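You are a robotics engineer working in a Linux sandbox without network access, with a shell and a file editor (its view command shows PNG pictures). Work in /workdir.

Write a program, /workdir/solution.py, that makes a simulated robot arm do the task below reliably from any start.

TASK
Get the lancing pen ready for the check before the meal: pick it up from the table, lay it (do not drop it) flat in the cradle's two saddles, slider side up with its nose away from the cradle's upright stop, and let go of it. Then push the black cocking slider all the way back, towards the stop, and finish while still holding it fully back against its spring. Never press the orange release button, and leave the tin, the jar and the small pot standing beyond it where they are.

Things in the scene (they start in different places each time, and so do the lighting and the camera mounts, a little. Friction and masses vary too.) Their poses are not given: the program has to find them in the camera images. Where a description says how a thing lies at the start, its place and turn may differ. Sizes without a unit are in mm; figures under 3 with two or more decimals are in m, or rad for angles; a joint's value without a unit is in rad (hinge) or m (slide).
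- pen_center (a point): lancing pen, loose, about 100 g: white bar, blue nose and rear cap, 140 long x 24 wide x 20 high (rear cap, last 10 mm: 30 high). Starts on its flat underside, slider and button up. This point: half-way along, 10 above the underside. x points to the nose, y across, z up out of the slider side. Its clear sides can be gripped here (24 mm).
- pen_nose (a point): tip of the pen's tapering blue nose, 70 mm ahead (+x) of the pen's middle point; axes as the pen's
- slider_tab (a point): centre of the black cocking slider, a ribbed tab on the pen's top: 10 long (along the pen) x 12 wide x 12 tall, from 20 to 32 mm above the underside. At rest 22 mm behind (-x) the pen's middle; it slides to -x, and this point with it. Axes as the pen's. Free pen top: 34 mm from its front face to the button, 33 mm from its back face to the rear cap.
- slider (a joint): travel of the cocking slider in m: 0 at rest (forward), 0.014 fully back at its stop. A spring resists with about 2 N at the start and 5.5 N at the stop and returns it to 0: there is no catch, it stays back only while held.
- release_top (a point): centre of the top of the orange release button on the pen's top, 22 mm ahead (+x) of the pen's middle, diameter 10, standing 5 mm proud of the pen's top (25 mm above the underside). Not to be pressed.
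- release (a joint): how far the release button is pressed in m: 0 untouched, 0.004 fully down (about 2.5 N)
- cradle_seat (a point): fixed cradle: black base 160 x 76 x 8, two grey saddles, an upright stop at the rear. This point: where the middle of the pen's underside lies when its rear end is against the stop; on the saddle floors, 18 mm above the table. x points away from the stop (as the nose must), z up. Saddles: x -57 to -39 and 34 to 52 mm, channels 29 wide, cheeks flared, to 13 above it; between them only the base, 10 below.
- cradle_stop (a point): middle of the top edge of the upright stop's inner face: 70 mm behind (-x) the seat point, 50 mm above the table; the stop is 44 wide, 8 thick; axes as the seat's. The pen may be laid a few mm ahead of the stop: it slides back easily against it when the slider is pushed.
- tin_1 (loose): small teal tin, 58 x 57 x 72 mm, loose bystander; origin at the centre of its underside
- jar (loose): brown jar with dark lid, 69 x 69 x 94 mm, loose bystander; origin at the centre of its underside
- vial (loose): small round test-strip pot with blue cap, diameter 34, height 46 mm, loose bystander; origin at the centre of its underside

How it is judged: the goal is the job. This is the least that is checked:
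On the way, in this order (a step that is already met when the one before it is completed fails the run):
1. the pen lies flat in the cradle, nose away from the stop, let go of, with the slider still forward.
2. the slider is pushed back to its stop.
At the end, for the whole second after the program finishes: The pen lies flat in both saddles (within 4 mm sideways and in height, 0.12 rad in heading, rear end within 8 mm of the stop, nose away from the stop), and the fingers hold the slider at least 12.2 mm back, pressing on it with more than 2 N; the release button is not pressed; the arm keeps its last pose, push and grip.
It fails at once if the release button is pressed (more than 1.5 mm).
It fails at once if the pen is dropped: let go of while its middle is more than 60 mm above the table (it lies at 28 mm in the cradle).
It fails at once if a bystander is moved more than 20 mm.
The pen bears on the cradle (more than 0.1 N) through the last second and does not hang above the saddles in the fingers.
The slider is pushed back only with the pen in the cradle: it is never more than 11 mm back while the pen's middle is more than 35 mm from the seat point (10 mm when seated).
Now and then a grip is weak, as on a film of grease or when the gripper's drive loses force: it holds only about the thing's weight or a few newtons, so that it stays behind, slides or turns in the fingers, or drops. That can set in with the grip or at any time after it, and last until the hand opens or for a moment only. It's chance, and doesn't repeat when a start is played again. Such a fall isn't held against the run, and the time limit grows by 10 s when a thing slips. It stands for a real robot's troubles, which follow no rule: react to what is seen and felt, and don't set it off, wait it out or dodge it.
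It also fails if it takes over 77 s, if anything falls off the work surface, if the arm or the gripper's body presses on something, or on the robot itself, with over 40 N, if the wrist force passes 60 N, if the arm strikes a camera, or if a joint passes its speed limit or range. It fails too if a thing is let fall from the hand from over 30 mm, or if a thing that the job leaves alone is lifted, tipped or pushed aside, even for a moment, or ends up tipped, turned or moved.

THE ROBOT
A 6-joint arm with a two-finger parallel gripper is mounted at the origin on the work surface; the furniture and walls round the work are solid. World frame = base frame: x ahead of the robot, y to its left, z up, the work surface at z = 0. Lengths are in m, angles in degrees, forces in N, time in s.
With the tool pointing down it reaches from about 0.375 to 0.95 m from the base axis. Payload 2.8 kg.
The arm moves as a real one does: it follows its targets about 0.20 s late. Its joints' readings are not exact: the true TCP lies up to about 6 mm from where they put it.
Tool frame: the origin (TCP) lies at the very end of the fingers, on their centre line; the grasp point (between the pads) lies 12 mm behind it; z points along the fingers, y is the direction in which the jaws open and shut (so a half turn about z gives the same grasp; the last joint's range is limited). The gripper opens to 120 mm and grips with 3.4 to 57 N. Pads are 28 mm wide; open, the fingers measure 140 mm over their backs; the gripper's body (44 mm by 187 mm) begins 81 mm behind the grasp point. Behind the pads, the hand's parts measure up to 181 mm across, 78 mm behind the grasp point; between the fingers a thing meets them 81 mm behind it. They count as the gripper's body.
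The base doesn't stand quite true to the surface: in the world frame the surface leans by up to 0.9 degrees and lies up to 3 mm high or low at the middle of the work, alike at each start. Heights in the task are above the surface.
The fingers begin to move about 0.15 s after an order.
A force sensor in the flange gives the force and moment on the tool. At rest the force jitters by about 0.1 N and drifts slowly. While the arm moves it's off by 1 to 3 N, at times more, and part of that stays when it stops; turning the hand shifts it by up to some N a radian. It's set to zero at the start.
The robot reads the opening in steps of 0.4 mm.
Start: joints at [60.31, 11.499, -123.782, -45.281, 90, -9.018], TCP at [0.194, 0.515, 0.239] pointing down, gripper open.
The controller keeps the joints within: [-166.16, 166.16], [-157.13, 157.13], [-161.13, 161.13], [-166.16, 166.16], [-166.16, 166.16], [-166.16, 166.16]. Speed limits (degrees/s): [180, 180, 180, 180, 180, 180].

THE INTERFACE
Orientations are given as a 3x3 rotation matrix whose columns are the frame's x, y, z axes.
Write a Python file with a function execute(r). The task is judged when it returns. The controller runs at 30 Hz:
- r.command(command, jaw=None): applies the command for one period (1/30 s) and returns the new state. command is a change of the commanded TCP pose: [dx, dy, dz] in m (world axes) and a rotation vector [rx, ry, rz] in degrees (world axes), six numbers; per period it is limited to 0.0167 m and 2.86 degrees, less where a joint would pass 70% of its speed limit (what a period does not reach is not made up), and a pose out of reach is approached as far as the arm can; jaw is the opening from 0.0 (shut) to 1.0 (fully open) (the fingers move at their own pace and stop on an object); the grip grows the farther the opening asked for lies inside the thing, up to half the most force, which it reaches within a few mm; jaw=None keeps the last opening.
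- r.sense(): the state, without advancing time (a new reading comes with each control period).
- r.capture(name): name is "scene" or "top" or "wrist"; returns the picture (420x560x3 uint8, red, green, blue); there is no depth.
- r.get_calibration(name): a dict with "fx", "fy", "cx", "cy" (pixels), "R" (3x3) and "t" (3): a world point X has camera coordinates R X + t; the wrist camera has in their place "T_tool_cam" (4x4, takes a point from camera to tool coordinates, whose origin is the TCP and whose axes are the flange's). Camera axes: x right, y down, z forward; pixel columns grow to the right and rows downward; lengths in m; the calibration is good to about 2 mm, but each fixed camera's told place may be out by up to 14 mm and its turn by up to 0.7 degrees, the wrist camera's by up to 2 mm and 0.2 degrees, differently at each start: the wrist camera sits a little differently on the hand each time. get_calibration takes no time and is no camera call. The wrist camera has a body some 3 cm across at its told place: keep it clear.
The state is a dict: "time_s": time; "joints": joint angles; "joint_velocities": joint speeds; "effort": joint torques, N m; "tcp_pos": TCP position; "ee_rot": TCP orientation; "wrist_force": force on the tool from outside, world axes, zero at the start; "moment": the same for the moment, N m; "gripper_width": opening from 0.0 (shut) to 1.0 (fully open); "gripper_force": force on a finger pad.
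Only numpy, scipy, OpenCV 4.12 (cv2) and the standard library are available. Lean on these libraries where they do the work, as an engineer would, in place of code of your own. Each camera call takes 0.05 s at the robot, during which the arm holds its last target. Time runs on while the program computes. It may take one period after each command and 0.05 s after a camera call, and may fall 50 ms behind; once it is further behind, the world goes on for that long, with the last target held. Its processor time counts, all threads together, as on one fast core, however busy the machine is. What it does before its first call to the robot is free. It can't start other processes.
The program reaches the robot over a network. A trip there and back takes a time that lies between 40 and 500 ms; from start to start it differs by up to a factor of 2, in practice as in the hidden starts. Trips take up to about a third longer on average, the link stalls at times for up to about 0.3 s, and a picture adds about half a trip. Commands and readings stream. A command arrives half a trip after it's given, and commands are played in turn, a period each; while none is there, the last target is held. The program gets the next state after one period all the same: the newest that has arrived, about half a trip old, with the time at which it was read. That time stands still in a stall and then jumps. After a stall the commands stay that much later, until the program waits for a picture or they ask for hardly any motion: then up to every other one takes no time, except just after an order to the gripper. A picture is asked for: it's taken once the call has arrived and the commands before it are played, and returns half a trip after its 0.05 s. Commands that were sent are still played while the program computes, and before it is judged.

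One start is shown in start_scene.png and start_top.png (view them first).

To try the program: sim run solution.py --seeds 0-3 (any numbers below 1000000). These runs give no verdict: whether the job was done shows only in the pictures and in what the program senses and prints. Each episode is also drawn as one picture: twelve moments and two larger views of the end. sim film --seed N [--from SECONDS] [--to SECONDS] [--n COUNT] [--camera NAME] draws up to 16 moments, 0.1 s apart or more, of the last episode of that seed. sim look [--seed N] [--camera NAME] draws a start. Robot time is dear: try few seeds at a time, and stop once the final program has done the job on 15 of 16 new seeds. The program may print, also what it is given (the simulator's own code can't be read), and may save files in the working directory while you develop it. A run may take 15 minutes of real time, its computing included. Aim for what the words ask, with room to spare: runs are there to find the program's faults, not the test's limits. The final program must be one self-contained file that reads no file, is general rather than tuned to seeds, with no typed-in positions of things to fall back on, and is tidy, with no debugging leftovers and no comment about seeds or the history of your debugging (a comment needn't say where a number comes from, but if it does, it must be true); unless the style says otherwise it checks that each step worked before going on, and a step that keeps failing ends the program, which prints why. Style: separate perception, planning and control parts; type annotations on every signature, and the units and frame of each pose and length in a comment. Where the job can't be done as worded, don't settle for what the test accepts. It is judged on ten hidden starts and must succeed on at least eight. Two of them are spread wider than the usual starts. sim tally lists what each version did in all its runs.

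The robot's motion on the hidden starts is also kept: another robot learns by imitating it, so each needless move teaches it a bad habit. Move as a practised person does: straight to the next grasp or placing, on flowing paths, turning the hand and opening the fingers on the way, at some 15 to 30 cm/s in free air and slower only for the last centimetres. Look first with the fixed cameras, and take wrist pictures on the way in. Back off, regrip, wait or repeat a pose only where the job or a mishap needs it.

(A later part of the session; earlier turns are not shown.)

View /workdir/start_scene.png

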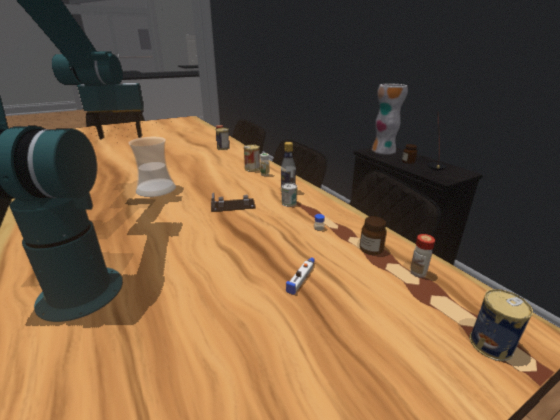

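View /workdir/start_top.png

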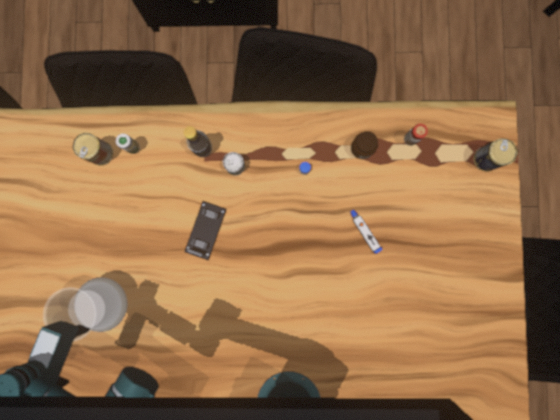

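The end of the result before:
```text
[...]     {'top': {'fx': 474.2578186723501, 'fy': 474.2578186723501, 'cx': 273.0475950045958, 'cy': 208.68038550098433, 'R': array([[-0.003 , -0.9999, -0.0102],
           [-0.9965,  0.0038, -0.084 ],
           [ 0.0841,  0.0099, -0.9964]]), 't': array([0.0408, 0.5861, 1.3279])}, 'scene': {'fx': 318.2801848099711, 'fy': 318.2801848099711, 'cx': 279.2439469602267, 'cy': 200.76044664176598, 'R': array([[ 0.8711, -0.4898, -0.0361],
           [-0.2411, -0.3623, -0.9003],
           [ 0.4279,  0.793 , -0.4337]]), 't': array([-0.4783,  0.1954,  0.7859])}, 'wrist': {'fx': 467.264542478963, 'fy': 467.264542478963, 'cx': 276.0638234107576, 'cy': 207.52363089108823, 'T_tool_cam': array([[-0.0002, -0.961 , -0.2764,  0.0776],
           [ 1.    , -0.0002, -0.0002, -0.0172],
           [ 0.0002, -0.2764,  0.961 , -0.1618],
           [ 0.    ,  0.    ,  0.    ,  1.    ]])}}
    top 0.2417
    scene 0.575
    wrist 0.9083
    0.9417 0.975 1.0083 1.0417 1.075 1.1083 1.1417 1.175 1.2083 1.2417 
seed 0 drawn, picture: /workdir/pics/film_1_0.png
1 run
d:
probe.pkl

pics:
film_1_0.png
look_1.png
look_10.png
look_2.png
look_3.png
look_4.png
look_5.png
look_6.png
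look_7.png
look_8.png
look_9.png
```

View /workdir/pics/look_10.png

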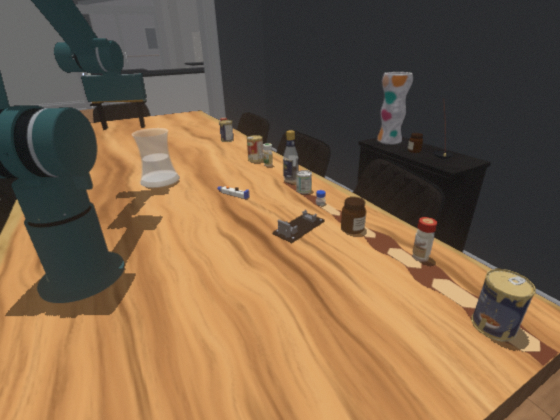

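```bash
cd /workdir; for s in $(seq 8 47); do sim look --seed $s --camera top >/dev/null; done; ls pics | wc -l; python3 -c "
import cv2,numpy as np,pickle
im=[cv2.imread(f'pics/look_{i}.png')[110:330,110:450] for i in range(11,51)]
cv2.imwrite('m.png',np.vstack([np.hstack(im[i*5:i*5+5]) for i in range(8)]))
s,c,I=pickle.load(open('d/probe.pkl','rb'))
def ray(n,u,v):
    k=c[n];return -k['R'].T@k['t'],k['R'].T@np.array([(u-k['cx'])/k['fx'],(v-k['cy'])/k['fy'],1])
def bp(n,u,v,z=0):
    o,d=ray(n,u,v);return o+d*(z-o[2])/d[2]
print(ray('top',0,0)[0],ray('scene',0,0)[0])
for p in [(200,240),(313,212),(95,313),(280,161),(130,300),(440,160)]:print(p,bp('top',*p))
print(bp('scene',160,180))
for z in(.14,.16,.18,.2):print(bp('scene',151,133,z),bp('top',65,323,z))
cv2.imwrite('z.png',cv2.resize(I['top'][150:280,160:350,::-1],None,fx=7,fy=7,interpolation=cv2.INTER_CUBIC))
"
```

View /workdir/m.png

View /workdir/z.png

```text
51
[0.47247874 0.02533686 1.372817  ] [ 0.12752455 -0.78671645  0.49942804]
(200, 240) [0.49817811 0.25067277 0.        ]
(313, 212) [ 0.57819937 -0.07684874  0.        ]
(95, 313) [0.29054731 0.54969518 0.        ]
(280, 161) [0.72840598 0.01823728 0.        ]
(130, 300) [0.32711204 0.45000346 0.        ]
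(440, 160) [ 0.72907378 -0.44889603  0.        ]
[2.89545401e-01 5.95413169e-01 5.55111512e-17]
[0.33015056 0.90040079 0.14      ] [0.28392202 0.5728371  0.14      ]
[0.31887565 0.80652291 0.16      ] [0.28698097 0.563955   0.16      ]
[0.30760074 0.71264502 0.18      ] [0.29003993 0.5550729  0.18      ]
[0.29632582 0.61876713 0.2       ] [0.29309889 0.5461908  0.2       ]
```

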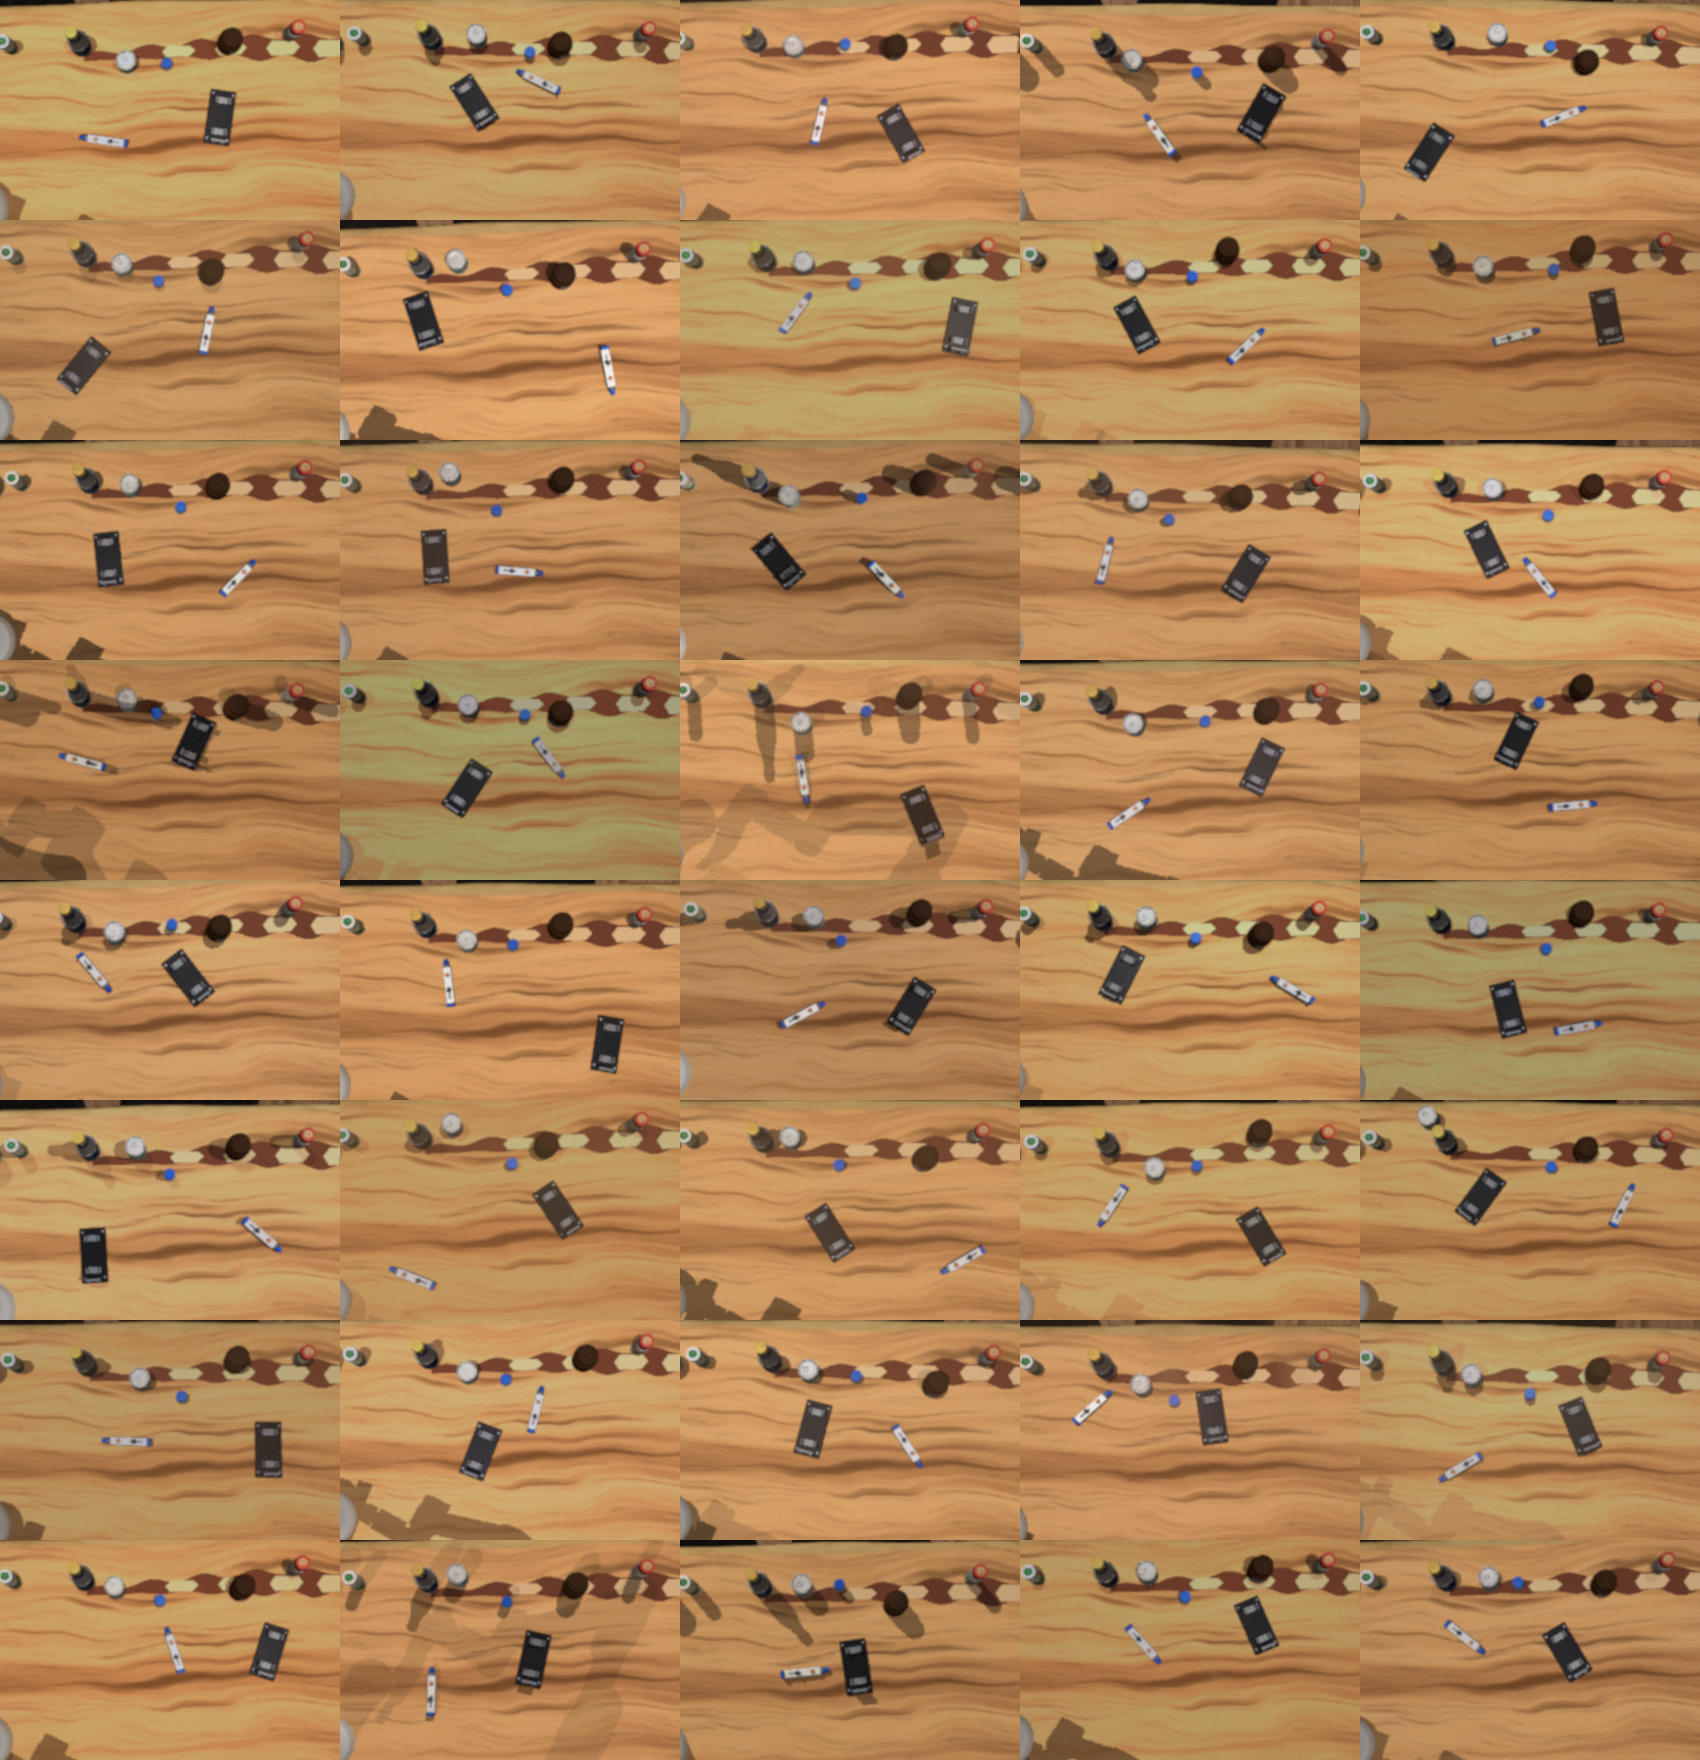

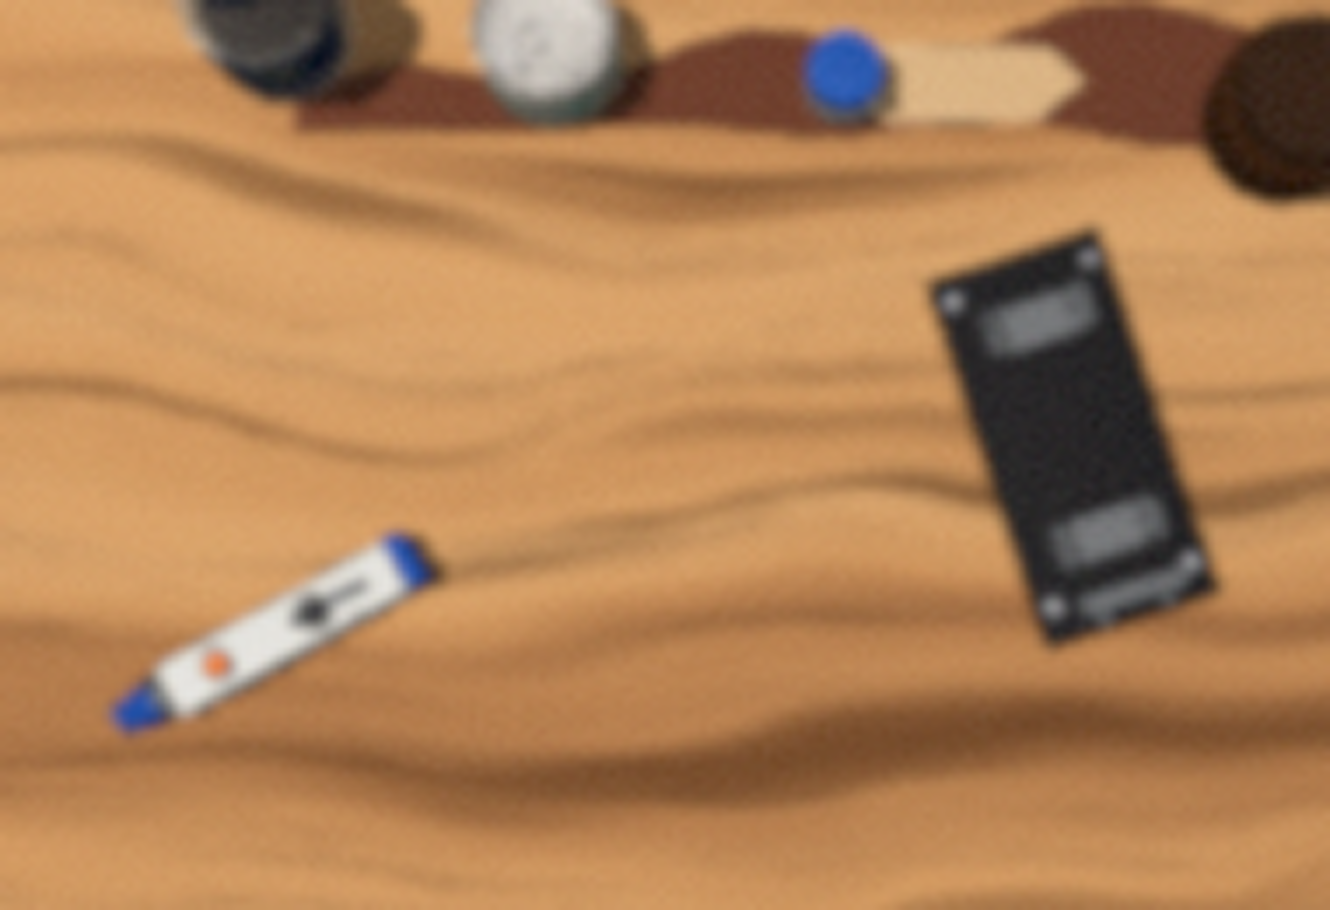

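```bash
cd /workdir; cat > probe2.py <<'E'
import numpy as np, pickle
from scipy.spatial.transform import Rotation as Ro
def down(h):
    h=np.radians(h);c,s=np.cos(h),np.sin(h);return np.array([[c,s,0],[s,-c,0],[0,0,-1.]])
def execute(r):
    np.set_printoptions(precision=4,suppress=True)
    log=[];pics=[]
    c={n:r.get_calibration(n) for n in('top','scene','wrist')}
    top=r.capture('top')
    for i in range(5): s=r.command([0]*6)
    P=[s['tcp_pos'].copy(),s['ee_rot'].copy()]
    def step(p,R,j=None):
        s=r.command(np.r_[p-P[0],Ro.from_matrix(R@P[1].T).as_rotvec(degrees=True)],j);P[0]=p;P[1]=R;log.append((p,R,j,s));return s
    def mv(p,h,T,j=None):
        p=np.array(p);p0,R0=P;rv=Ro.from_matrix(down(h)@R0.T).as_rotvec();n=int(T*30)
        for i in range(1,n+1):
            u=i/n;u=u*u*(3-2*u);step(p0+(p-p0)*u,Ro.from_rotvec(rv*u).as_matrix()@R0,j)
    def hold(n,j=None):
        for i in range(n):step(P[0],P[1],j)
    def pic(tag):
        hold(10);im=r.capture('wrist');s=r.sense();pics.append((tag,im,s));print(tag,s['time_s'],s['tcp_pos']-P[0],s['joints'],s['gripper_width'],s['gripper_force'],s['wrist_force'])
    mv([.42,.28,.24],100,1.5,.45)
    mv([.498,.248,.08],119,1.2);pic('pen')
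    mv([.498,.248,.045],119,.6);pic('penlow')
    mv([.498,.248,.12],60,1.5);pic('pen60')
    mv([.578,-.077,.10],18,2.2);pic('cr')
    mv([.60,-.05,.10],-30,1.2);pic('cr2')
    mv([.56,-.12,.10],80,2.2,0);pic('cr3')
    sc=r.capture('scene')
    pickle.dump((c,top,sc,pics,log),open('/workdir/d/p2.pkl','wb'))
E
sim run probe2.py --seeds 0; python3 -c "
import cv2,numpy as np,pickle
c,top,sc,pics,log=pickle.load(open('d/p2.pkl','rb'))
im=[p[1][...,::-1] for p in pics]
cv2.imwrite('m.png',np.vstack([np.hstack(im[i*3:i*3+3]) for i in range(2)]))
cv2.imwrite('z.png',cv2.resize(sc[60:260,200:400,::-1],None,fx=5,fy=5,interpolation=cv2.INTER_CUBIC))
np.set_printoptions(precision=1,suppress=True)
for p,R,j,s in log[:125:2]:print(round(s['time_s'],3),p*1e3,s['tcp_pos']*1e3,s['wrist_force'],round(s['gripper_width'],3))
"
```

View /workdir/m.png

View /workdir/z.png

```text
seed 0: ran (16.55 s)
  peaks (forces smoothed over 0.04 s; joint_speed as a share of its limit): {'wrist_N': 1.28, 'joint_speed': 0.44}
  printed:
    pen 3.7833 [0.0022 0.0042 0.0066] [  17.5235   34.2151 -127.2533  -71.4395   90.8676 -101.4861] 0.44850099933377746 0.0 [-4.5259 -0.9486 -0.1156]
    penlow 5.05 [0.0025 0.0042 0.0066] [  17.5059   40.0056 -126.8962  -76.9029   90.8996 -101.5022] 0.44850099933377746 0.0 [-4.54   -0.6495  0.4581]
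    pen60 7.2167 [0.0037 0.0029 0.0063] [  17.5044   28.1838 -127.3988  -66.3999   90.5164  -42.3745] 0.44850099933377746 0.0 [0.6912 0.9995 0.2514]
    cr 10.0833 [0.0022 0.0043 0.0063] [ -15.7689   32.896  -123.6099  -67.3068   90.3522  -33.7982] 0.44850099933377746 0.0 [ 3.0116 -1.6216  0.8441]
    cr2 11.95 [0.0022 0.0032 0.0062] [ -12.4944   34.2304 -120.2554  -65.2629   89.6149   17.5392] 0.44850099933377746 0.0 [ 4.4762 -6.3272 -0.153 ]
    cr3 14.8167 [0.0024 0.0044 0.0057] [ -20.6019   32.0239 -124.792   -66.6991   90.8284 -100.6157] 0.003114590273151232 0.0 [-0.9737  0.7073  0.0883]
seed 0 drawn, picture: /workdir/pics/film_2_0.png
1 run
0.442 [192.2 510.2 232.3] [191.8 510.5 232.2] [-0.4 -0.3  0.7] 1.0
0.508 [194.8 507.6 232.3] [191.7 510.3 231.8] [-0.4 -0.1 -0.7] 1.0
0.575 [199.7 502.7 232.5] [191.9 510.5 232.2] [-0.1  0.5 -0.4] 1.0
0.642 [206.7 495.6 232.7] [191.7 510.3 231.9] [-0.   0.1  0.2] 1.0
0.708 [215.6 486.6 233. ] [191.8 510.5 232.1] [-0.3  0.1  0.2] 1.0
0.775 [226.1 476.  233.4] [191.8 510.4 232. ] [-0.7  0.7  0.1] 0.984
0.842 [238.  464.  233.8] [193.3 509.6 232.3] [-1.1  0.2 -0.6] 0.869
0.908 [251.  450.8 234.3] [198.2 507.7 234.8] [-1.   0.7  0.1] 0.723
0.975 [264.9 436.7 234.7] [204.3 502.7 236.2] [-1.5  1.3  0.5] 0.567
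1.042 [279.5 422.  235.2] [211.6 495.  236.2] [-1.4  1.5  0.6] 0.48
1.108 [294.5 406.8 235.7] [220.8 485.8 236.6] [-0.9  1.6 -0.6] 0.458
1.175 [309.7 391.4 236.3] [231.6 475.2 237.1] [-0.8  0.4  0.1] 0.452
1.242 [324.9 376.2 236.8] [243.7 463.3 237.6] [-2.2  1.8  0.3] 0.452
1.308 [339.7 361.2 237.3] [256.9 450.2 238.1] [-2.9  1.6 -0.3] 0.452
1.375 [354.  346.7 237.8] [270.9 436.3 238.7] [-1.5  1.7 -1.1] 0.449
1.442 [367.5 333.1 238.2] [285.4 421.9 239.3] [-1.1 -0.2  0.1] 0.449
1.508 [380.  320.4 238.6] [300.2 407.1 239.8] [-0.7  1.  -0.2] 0.449
1.575 [391.2 309.1 239. ] [315.1 392.1 240.4] [-2.1  1.1  0.5] 0.449
1.642 [400.9 299.3 239.4] [330.  377.3 241. ] [-0.8  0.7  1.8] 0.449
1.708 [408.9 291.2 239.6] [344.6 362.9 241.7] [-1.3  0.9  0.1] 0.449
1.775 [414.9 285.1 239.8] [358.7 349.1 242.5] [-2.3  1.5  0.3] 0.449
1.842 [418.7 281.3 240. ] [371.4 335.7 242.7] [-2.2  0.4  0.2] 0.449
1.908 [420. 280. 240.] [382.2 323.  242.4] [-1.9 -0.1 -0.2] 0.449
1.975 [420.7 279.7 238.6] [391.9 311.7 242.7] [-2.2 -0.5  0.3] 0.449
2.042 [422.7 278.9 234.5] [400.8 302.5 243.9] [-1.7  0.3 -0.6] 0.449
2.108 [425.8 277.6 228.1] [408.6 295.4 245.8] [-2.3  0.5  0.4] 0.449
2.175 [429.8 276.  219.8] [413.8 289.9 246.2] [-2.9  0.1  0.2] 0.449
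2.242 [434.7 274.  209.8] [416.8 286.8 246. ] [-3.  -0.1  0.8] 0.449
2.308 [440.2 271.7 198.5] [419.2 285.  244.9] [-2.4  0.8  1.7] 0.449
2.375 [446.2 269.2 186.2] [420.7 283.3 240.9] [-4.3  0.1  0.5] 0.449
2.442 [452.5 266.7 173.3] [424.6 282.4 236.5] [-3.2  0.9  0.2] 0.449
2.508 [459. 264. 160.] [429.8 281.5 231. ] [-3.8 -0.5  0.9] 0.449
2.575 [465.5 261.3 146.7] [435.  280.1 223. ] [-3.8 -0.3  1.3] 0.449
2.642 [471.8 258.8 133.8] [441.2 278.5 214. ] [-2.8  0.3  1.2] 0.449
2.708 [477.8 256.3 121.5] [447.3 276.5 203.1] [-3.3  0.7  0.1] 0.449
2.775 [483.3 254.  110.2] [453.3 274.  190.8] [-3.   0.7 -0.2] 0.449
2.842 [488.2 252.  100.2] [458.7 271.1 177.3] [-3.5 -0.4  0.7] 0.449
2.908 [492.2 250.4  91.9] [463.2 267.9 162.8] [-2.7 -0.9  0.6] 0.449
2.975 [495.3 249.1  85.5] [467.7 264.7 148.5] [-3.8 -0.1 -0.1] 0.449
3.042 [497.3 248.3  81.4] [473.9 262.1 136.1] [-3.8  0.3  1.7] 0.449
3.108 [498. 248.  80.] [479.7 259.8 124.4] [-2.8  0.7  0.1] 0.449
3.175 [498. 248.  80.] [484.7 257.6 113.4] [-4.5 -0.5  0.1] 0.449
3.242 [498. 248.  80.] [489.  255.6 103.9] [-3.7 -0.7  0.6] 0.449
3.308 [498. 248.  80.] [492.6 254.   96.2] [-3.4 -1.3 -0.5] 0.449
3.375 [498. 248.  80.] [495.1 252.8  90.5] [-4.2 -0.9 -0.3] 0.449
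3.442 [498. 248.  80.] [497.1 252.2  87.7] [-4.6 -0.6  0.4] 0.449
3.85 [498.  248.   78.8] [500.2 252.1  86.5] [-4.6 -0.7  0.1] 0.449
3.917 [498.  248.   75.6] [500.3 252.1  86.5] [-4.5 -0.6 -0.2] 0.449
3.983 [498.  248.   70.9] [500.3 252.1  86.4] [-4.6 -0.6  0.2] 0.449
4.05 [498.  248.   65.4] [500.3 252.   86.3] [-4.7 -0.5 -0. ] 0.449
4.117 [498.  248.   59.6] [500.4 252.1  86.3] [-4.3 -0.8  0.4] 0.449
4.183 [498.  248.   54.1] [500.7 252.2  85.5] [-4.4 -0.6  0.4] 0.449
4.25 [498.  248.   49.4] [500.8 252.2  83.3] [-3.4 -0.9  1.5] 0.449
4.317 [498.  248.   46.2] [500.7 252.2  79.6] [-4.5 -0.1  0.4] 0.449
4.383 [498. 248.  45.] [500.5 252.2  74.8] [-5.  -0.5  0.5] 0.449
4.45 [498. 248.  45.] [500.3 252.2  69.4] [-3.6 -0.5  0.2] 0.449
4.517 [498. 248.  45.] [500.1 252.1  63.9] [-4.3 -0.7  0.4] 0.449
4.583 [498. 248.  45.] [500. 252.  59.] [-3.9 -0.7  0.4] 0.449
4.65 [498. 248.  45.] [499.8 252.   55.2] [-4.  -0.7 -0.1] 0.449
4.717 [498. 248.  45.] [499.8 252.   52.9] [-4.  -0.5  0.8] 0.449
5.117 [498.  248.   45.4] [500.4 252.2  51.5] [-4.5 -0.7  0.4] 0.449
5.183 [498.  248.   46.7] [500.4 252.2  51.5] [-4.4 -0.7  0.3] 0.449
5.25 [498.  248.   48.6] [500.4 252.2  51.5] [-4.8 -1.3  0.5] 0.449
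```

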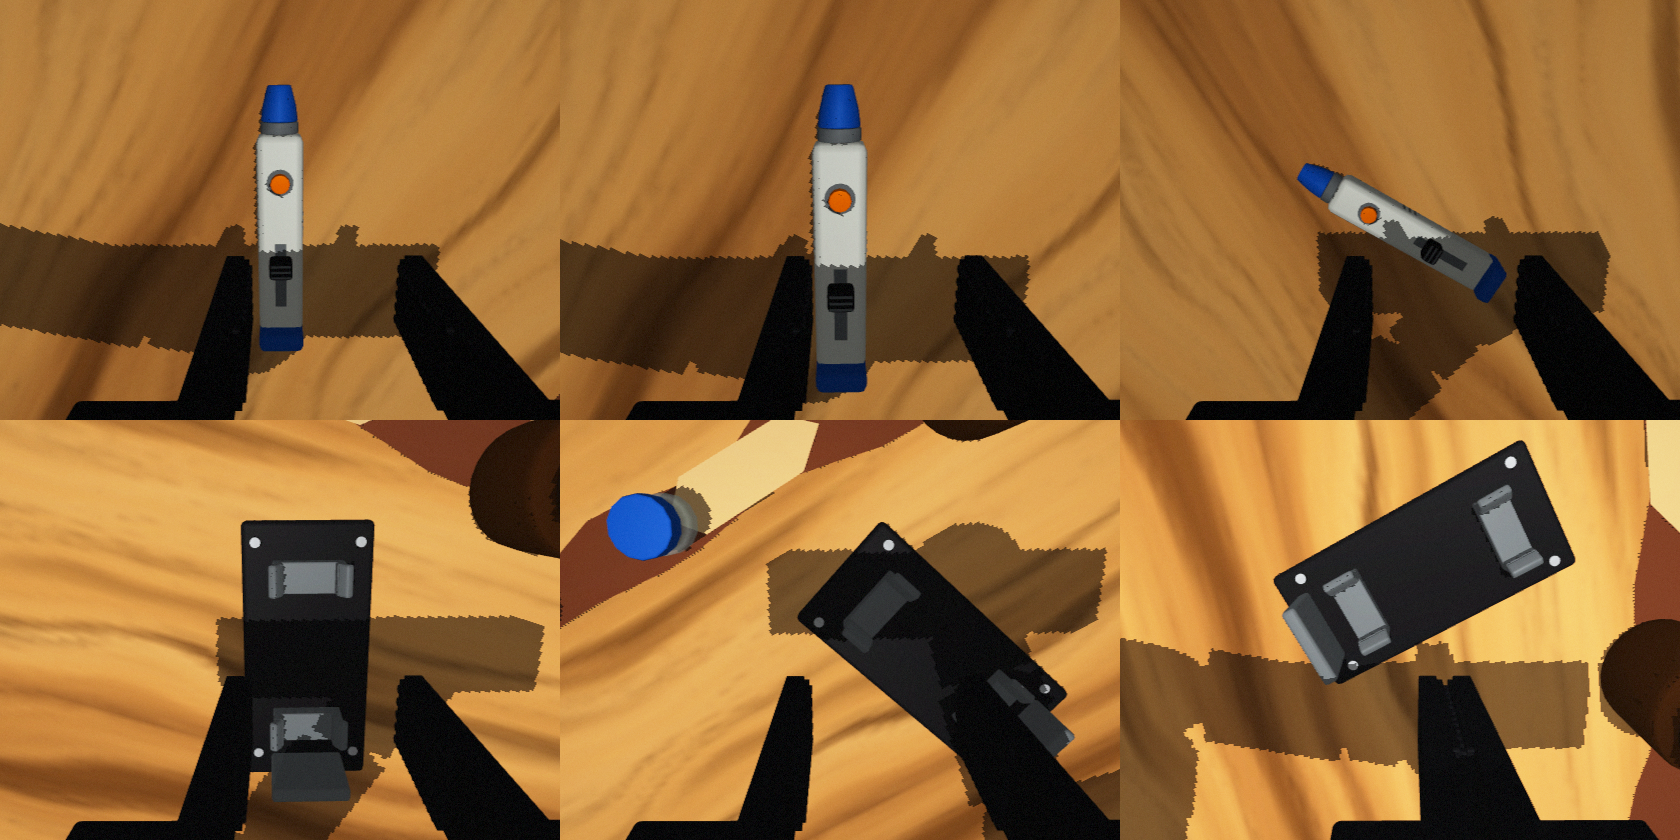

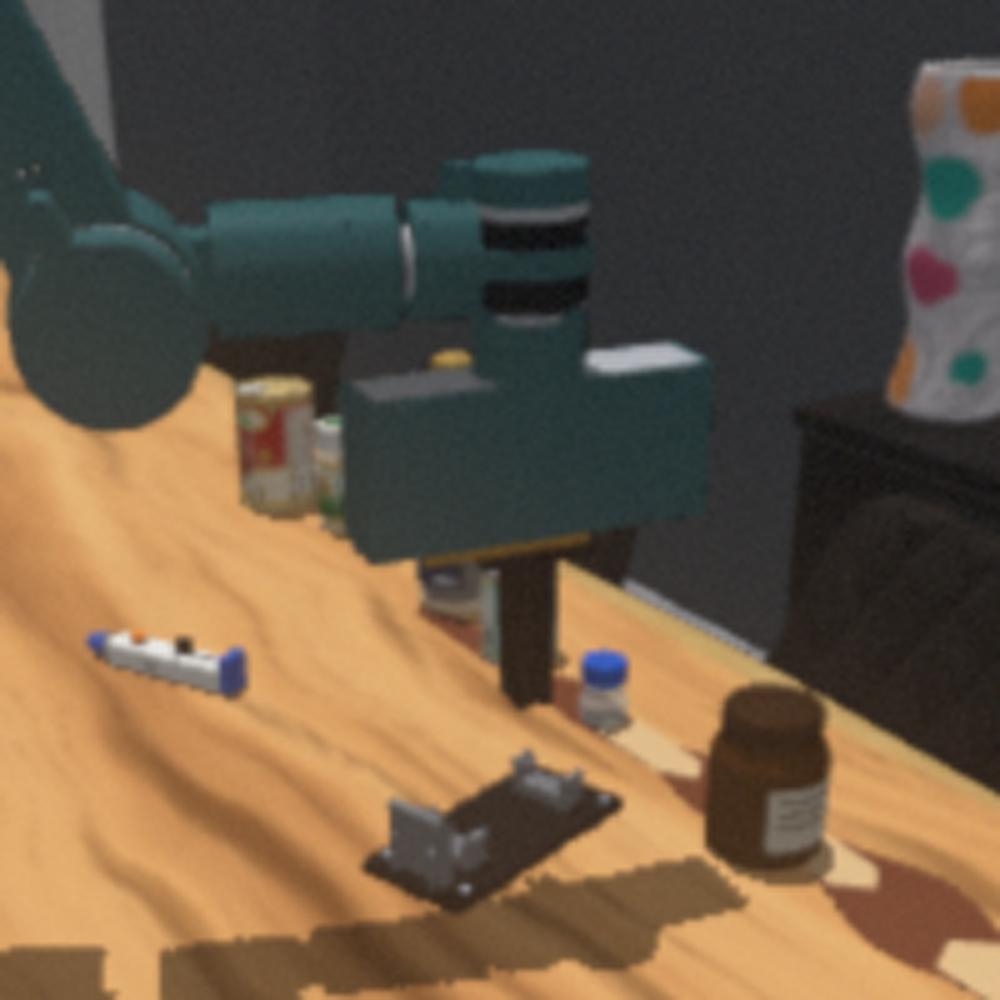

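```bash
cd /workdir; cat > an.py <<'E'
import cv2,numpy as np,pickle
from scipy.spatial.transform import Rotation as Ro
np.set_printoptions(precision=2,suppress=True)
c,top,sc,pics,log=pickle.load(open('d/p2.pkl','rb'))
k=c['wrist']
def cam(s):
    T=np.eye(4);T[:3,:3]=s['ee_rot'];T[:3,3]=s['tcp_pos'];return T@k['T_tool_cam']
def ray(i,u,v):
    T=cam(pics[i][2]);d=T[:3,:3]@np.array([(u-k['cx'])/k['fx'],(v-k['cy'])/k['fy'],1]);return T[:3,3],d/np.linalg.norm(d)
def tri(obs):
    A=np.zeros((3,3));b=np.zeros(3)
    for o in obs:
        p,d=ray(*o);M=np.eye(3)-np.outer(d,d);A+=M;b+=M@p
    X=np.linalg.solve(A,b);return X*1e3,[round(np.linalg.norm(np.cross(X-ray(*o)[0],ray(*o)[1]))*1e3,2) for o in obs]
def cen(i,u,v):
    g=pics[i][1].mean(2)[v-8:v+9,u-8:u+9];m=g>(g[8,8]+np.median(g))/2
    n,l=cv2.connectedComponents(m.astype('u1'));y,x=np.nonzero(l==l[8,8]);return i,u-8+x.mean(),v-8+y.mean()
if __name__=='__main__':
  S=[[(3,254,122),(4,328,125),(5,390,42)],[(3,361,122),(5,434,141)],[(3,258,332),(5,180,159)],[(3,352,331),(5,233,245)]]
  for s in S:print(tri([cen(*o) for o in s]))
  for s in [[(3,254,122),(4,259,202),(5,390,42)],[(3,361,122),(4,328,125),(5,434,141)],[(3,352,331),(4,485,269),(5,233,245)]]:print(tri([cen(*o) for o in s]))
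  for i in (3,5):
    P=[]
    for s in S:
        o,d=ray(*cen(*[q for q in s if q[0]==i][0]));P.append((o+d*(.0085-o[2])/d[2])*1e3)
    print(np.array(P),[np.linalg.norm(P[a]-P[b]) for a,b in[(0,1),(2,3),(0,2),(1,3)]])
  print(tri([(0,280,184.5),(1,280,201.5),(2,248,215)]))
  for t,im,s in pics: print(t,Ro.from_matrix(s['ee_rot']).as_euler('xyz',degrees=True))
  a=cv2.resize(pics[1][1][70:410,200:460,::-1],None,fx=3.5,fy=3.5,interpolation=cv2.INTER_CUBIC)
  b=cv2.resize(pics[3][1][70:410,200:460,::-1],None,fx=3.5,fy=3.5,interpolation=cv2.INTER_CUBIC)
  cv2.imwrite('z.png',(255*(np.hstack([a,b])/255)**.6).astype('u1'))
E
python3 an.py
```

View /workdir/z.png

```text
(array([628.1 , -47.07,   7.93]), [np.float64(19.4), np.float64(38.03), np.float64(18.68)])
(array([640.3 , -85.45,   5.66]), [np.float64(0.48), np.float64(0.48)])
(array([497.55, -70.49,   5.61]), [np.float64(0.58), np.float64(0.58)])
(array([ 516.54, -126.74,    5.02]), [np.float64(0.55), np.float64(0.55)])
(array([621.77, -28.47,   7.51]), [np.float64(0.3), np.float64(1.54), np.float64(1.25)])
(array([640.37, -84.43,   6.91]), [np.float64(0.29), np.float64(1.63), np.float64(1.34)])
(array([ 517.32, -125.39,    6.69]), [np.float64(0.21), np.float64(1.5), np.float64(1.37)])
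[[ 621.73  -28.75    8.5 ]
 [ 640.34  -84.4     8.5 ]
 [ 499.18  -69.49    8.5 ]
 [ 518.31 -124.93    8.5 ]] [np.float64(58.67977269172226), np.float64(58.641688031983556), np.float64(129.14004844920444), np.float64(128.58097023132584)]
[[ 621.11  -29.69    8.5 ]
 [ 639.47  -85.43    8.5 ]
 [ 498.23  -70.71    8.5 ]
 [ 517.1  -126.14    8.5 ]] [np.float64(58.6851462479416), np.float64(58.5549110792603), np.float64(129.55018786911893), np.float64(128.96686658303113)]
(array([473.5 , 268.63,  30.93]), [np.float64(0.17), np.float64(0.44), np.float64(0.41)])
pen [179.86  -0.86 119.01]
penlow [179.82  -0.88 119.01]
pen60 [179.83  -0.95  59.88]
cr [179.85  -0.86  18.03]
cr2 [179.87  -0.86 -30.04]
cr3 [179.96  -0.84  80.01]
```

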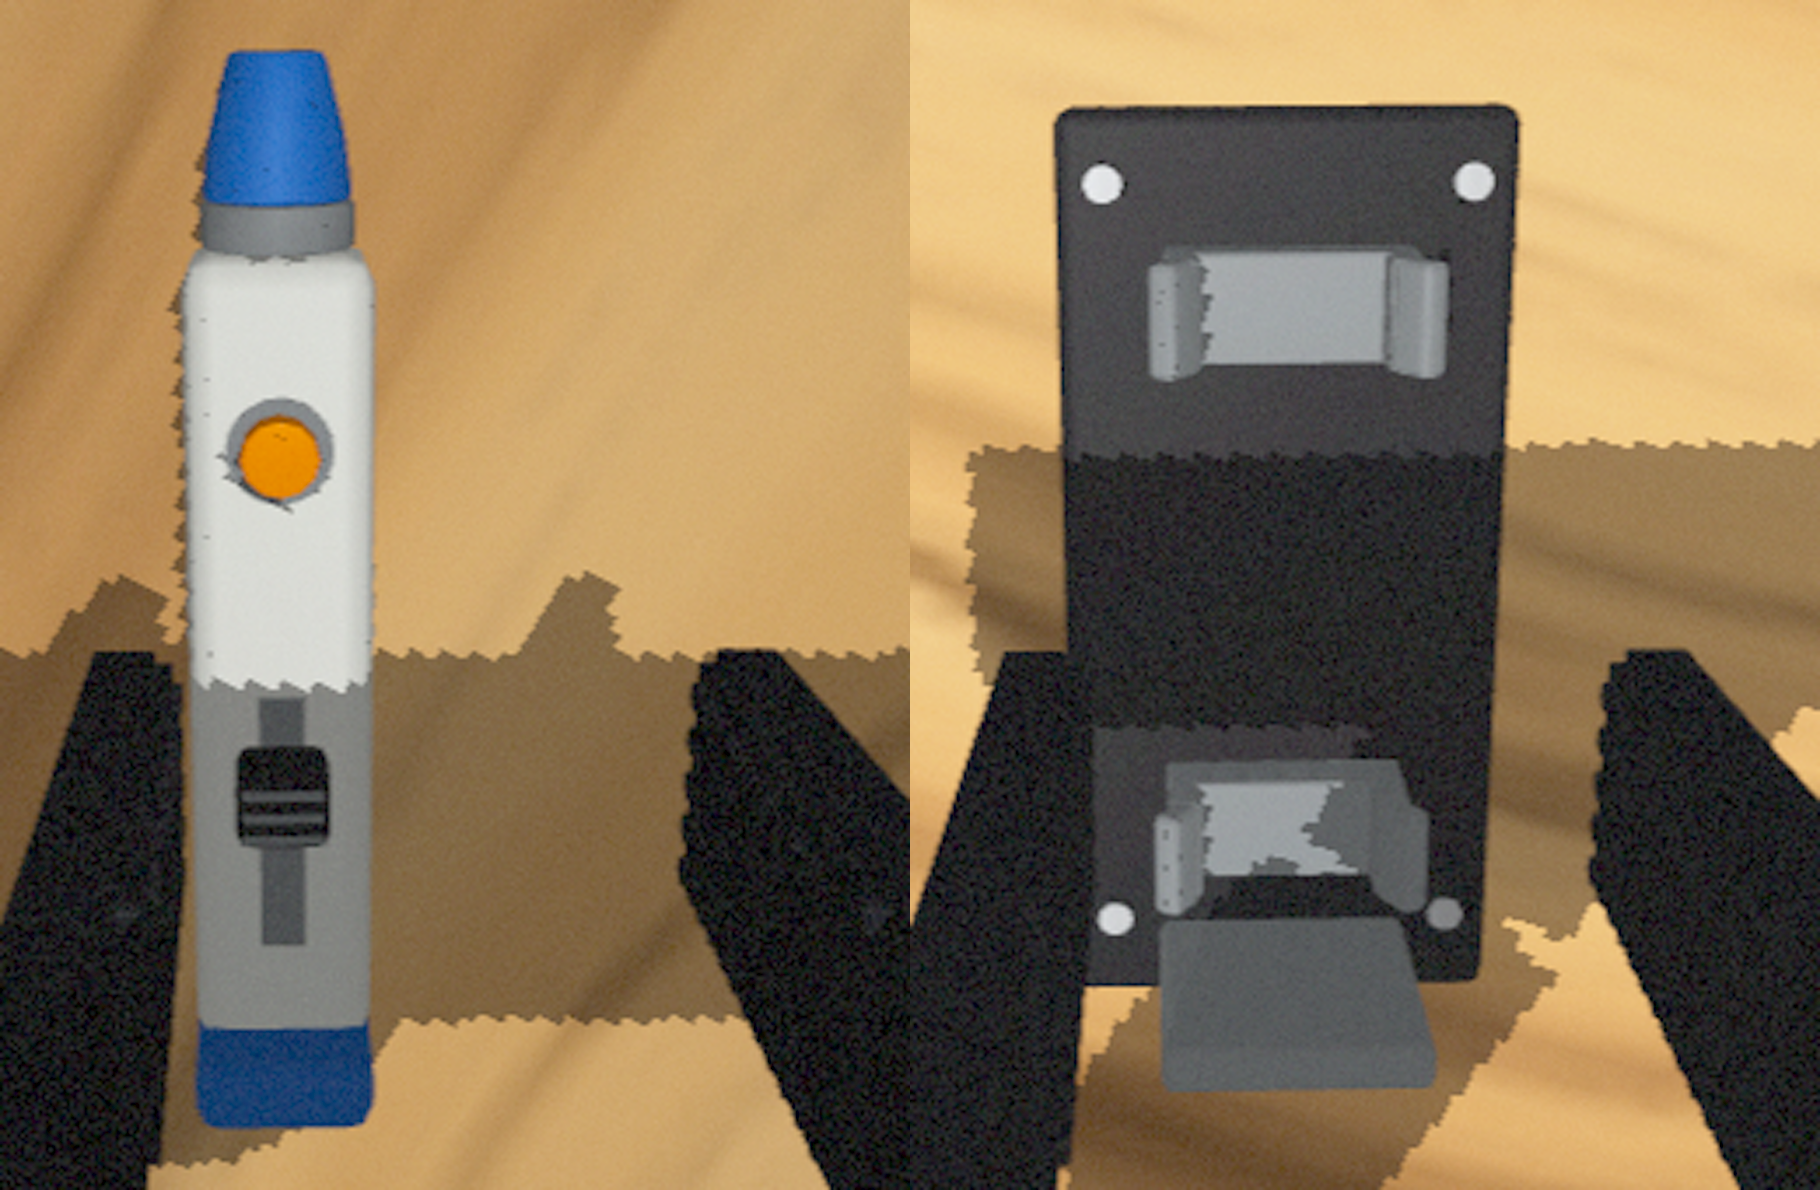

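```bash
cd /workdir; cat > an2.py <<'E'
from an import *
def plan(i,o,h,z,ext,res=.125e-3):
    T=np.linalg.inv(cam(pics[i][2]));X,Y=np.meshgrid(np.arange(-ext[0],ext[0],res),-np.arange(-ext[1],ext[1],res))
    c_,s_=np.cos(h),np.sin(h)
    P=np.stack([o[0]+c_*X-s_*Y,o[1]+s_*X+c_*Y,z+0*X],-1)@T[:3,:3].T+T[:3,3]
    im=cv2.remap(pics[i][1][...,::-1].copy(),(P[...,0]/P[...,2]*k['fx']+k['cx']).astype('f4'),(P[...,1]/P[...,2]*k['fy']+k['cy']).astype('f4'),cv2.INTER_CUBIC)
    im=(255*(im/255)**.6).astype('u1')
    for x in np.arange(-80,81,10):
        u=int((ext[0]+x*1e-3)/res);im[::4,u]=(0,0,255);cv2.putText(im,str(x),(u,12),0,.4,(255,255,255))
    for y in np.arange(-40,41,10):
        v=int((ext[1]+y*1e-3)/res)
        if 0<=v<len(im):im[v,::4]=(0,0,255)
    return im
S=[(3,254,122),(3,361,122),(3,258,332),(3,352,331)]
z=.0025;P=[]
for s in S:
    o,d=ray(*cen(*s));P.append(o+d*(z-o[2])/d[2])
P=np.array(P);print([np.linalg.norm(P[a]-P[b])*1e3 for a,b in[(0,1),(2,3),(0,2),(1,3)]])
o=P.mean(0);d=P[0]+P[1]-P[2]-P[3];h=np.arctan2(d[1],d[0]);print(o*1e3,np.degrees(h))
A=[plan(3,o,h,z,(.09,.043)),plan(3,o,h,z+.0095,(.09,.03))]
zt=.002
o_,d=ray(1,280,201.5);b=o_+d*(zt+.025-o_[2])/d[2];h=np.radians(119.3);o=b-.022*np.array([np.cos(h),np.sin(h),0])
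for zz in(.01,.02,.03):A.append(plan(1,o,h,zt+zz,(.09,.018)))
cv2.imwrite('z.png',np.vstack(A))
E
python3 an2.py
```

View /workdir/z.png

```text
[np.float64(60.030328421621654), np.float64(59.991367216983924), np.float64(132.11229637028688), np.float64(131.54035057886486)]
[568.13 -77.91   2.5 ] 18.381181743048014
```

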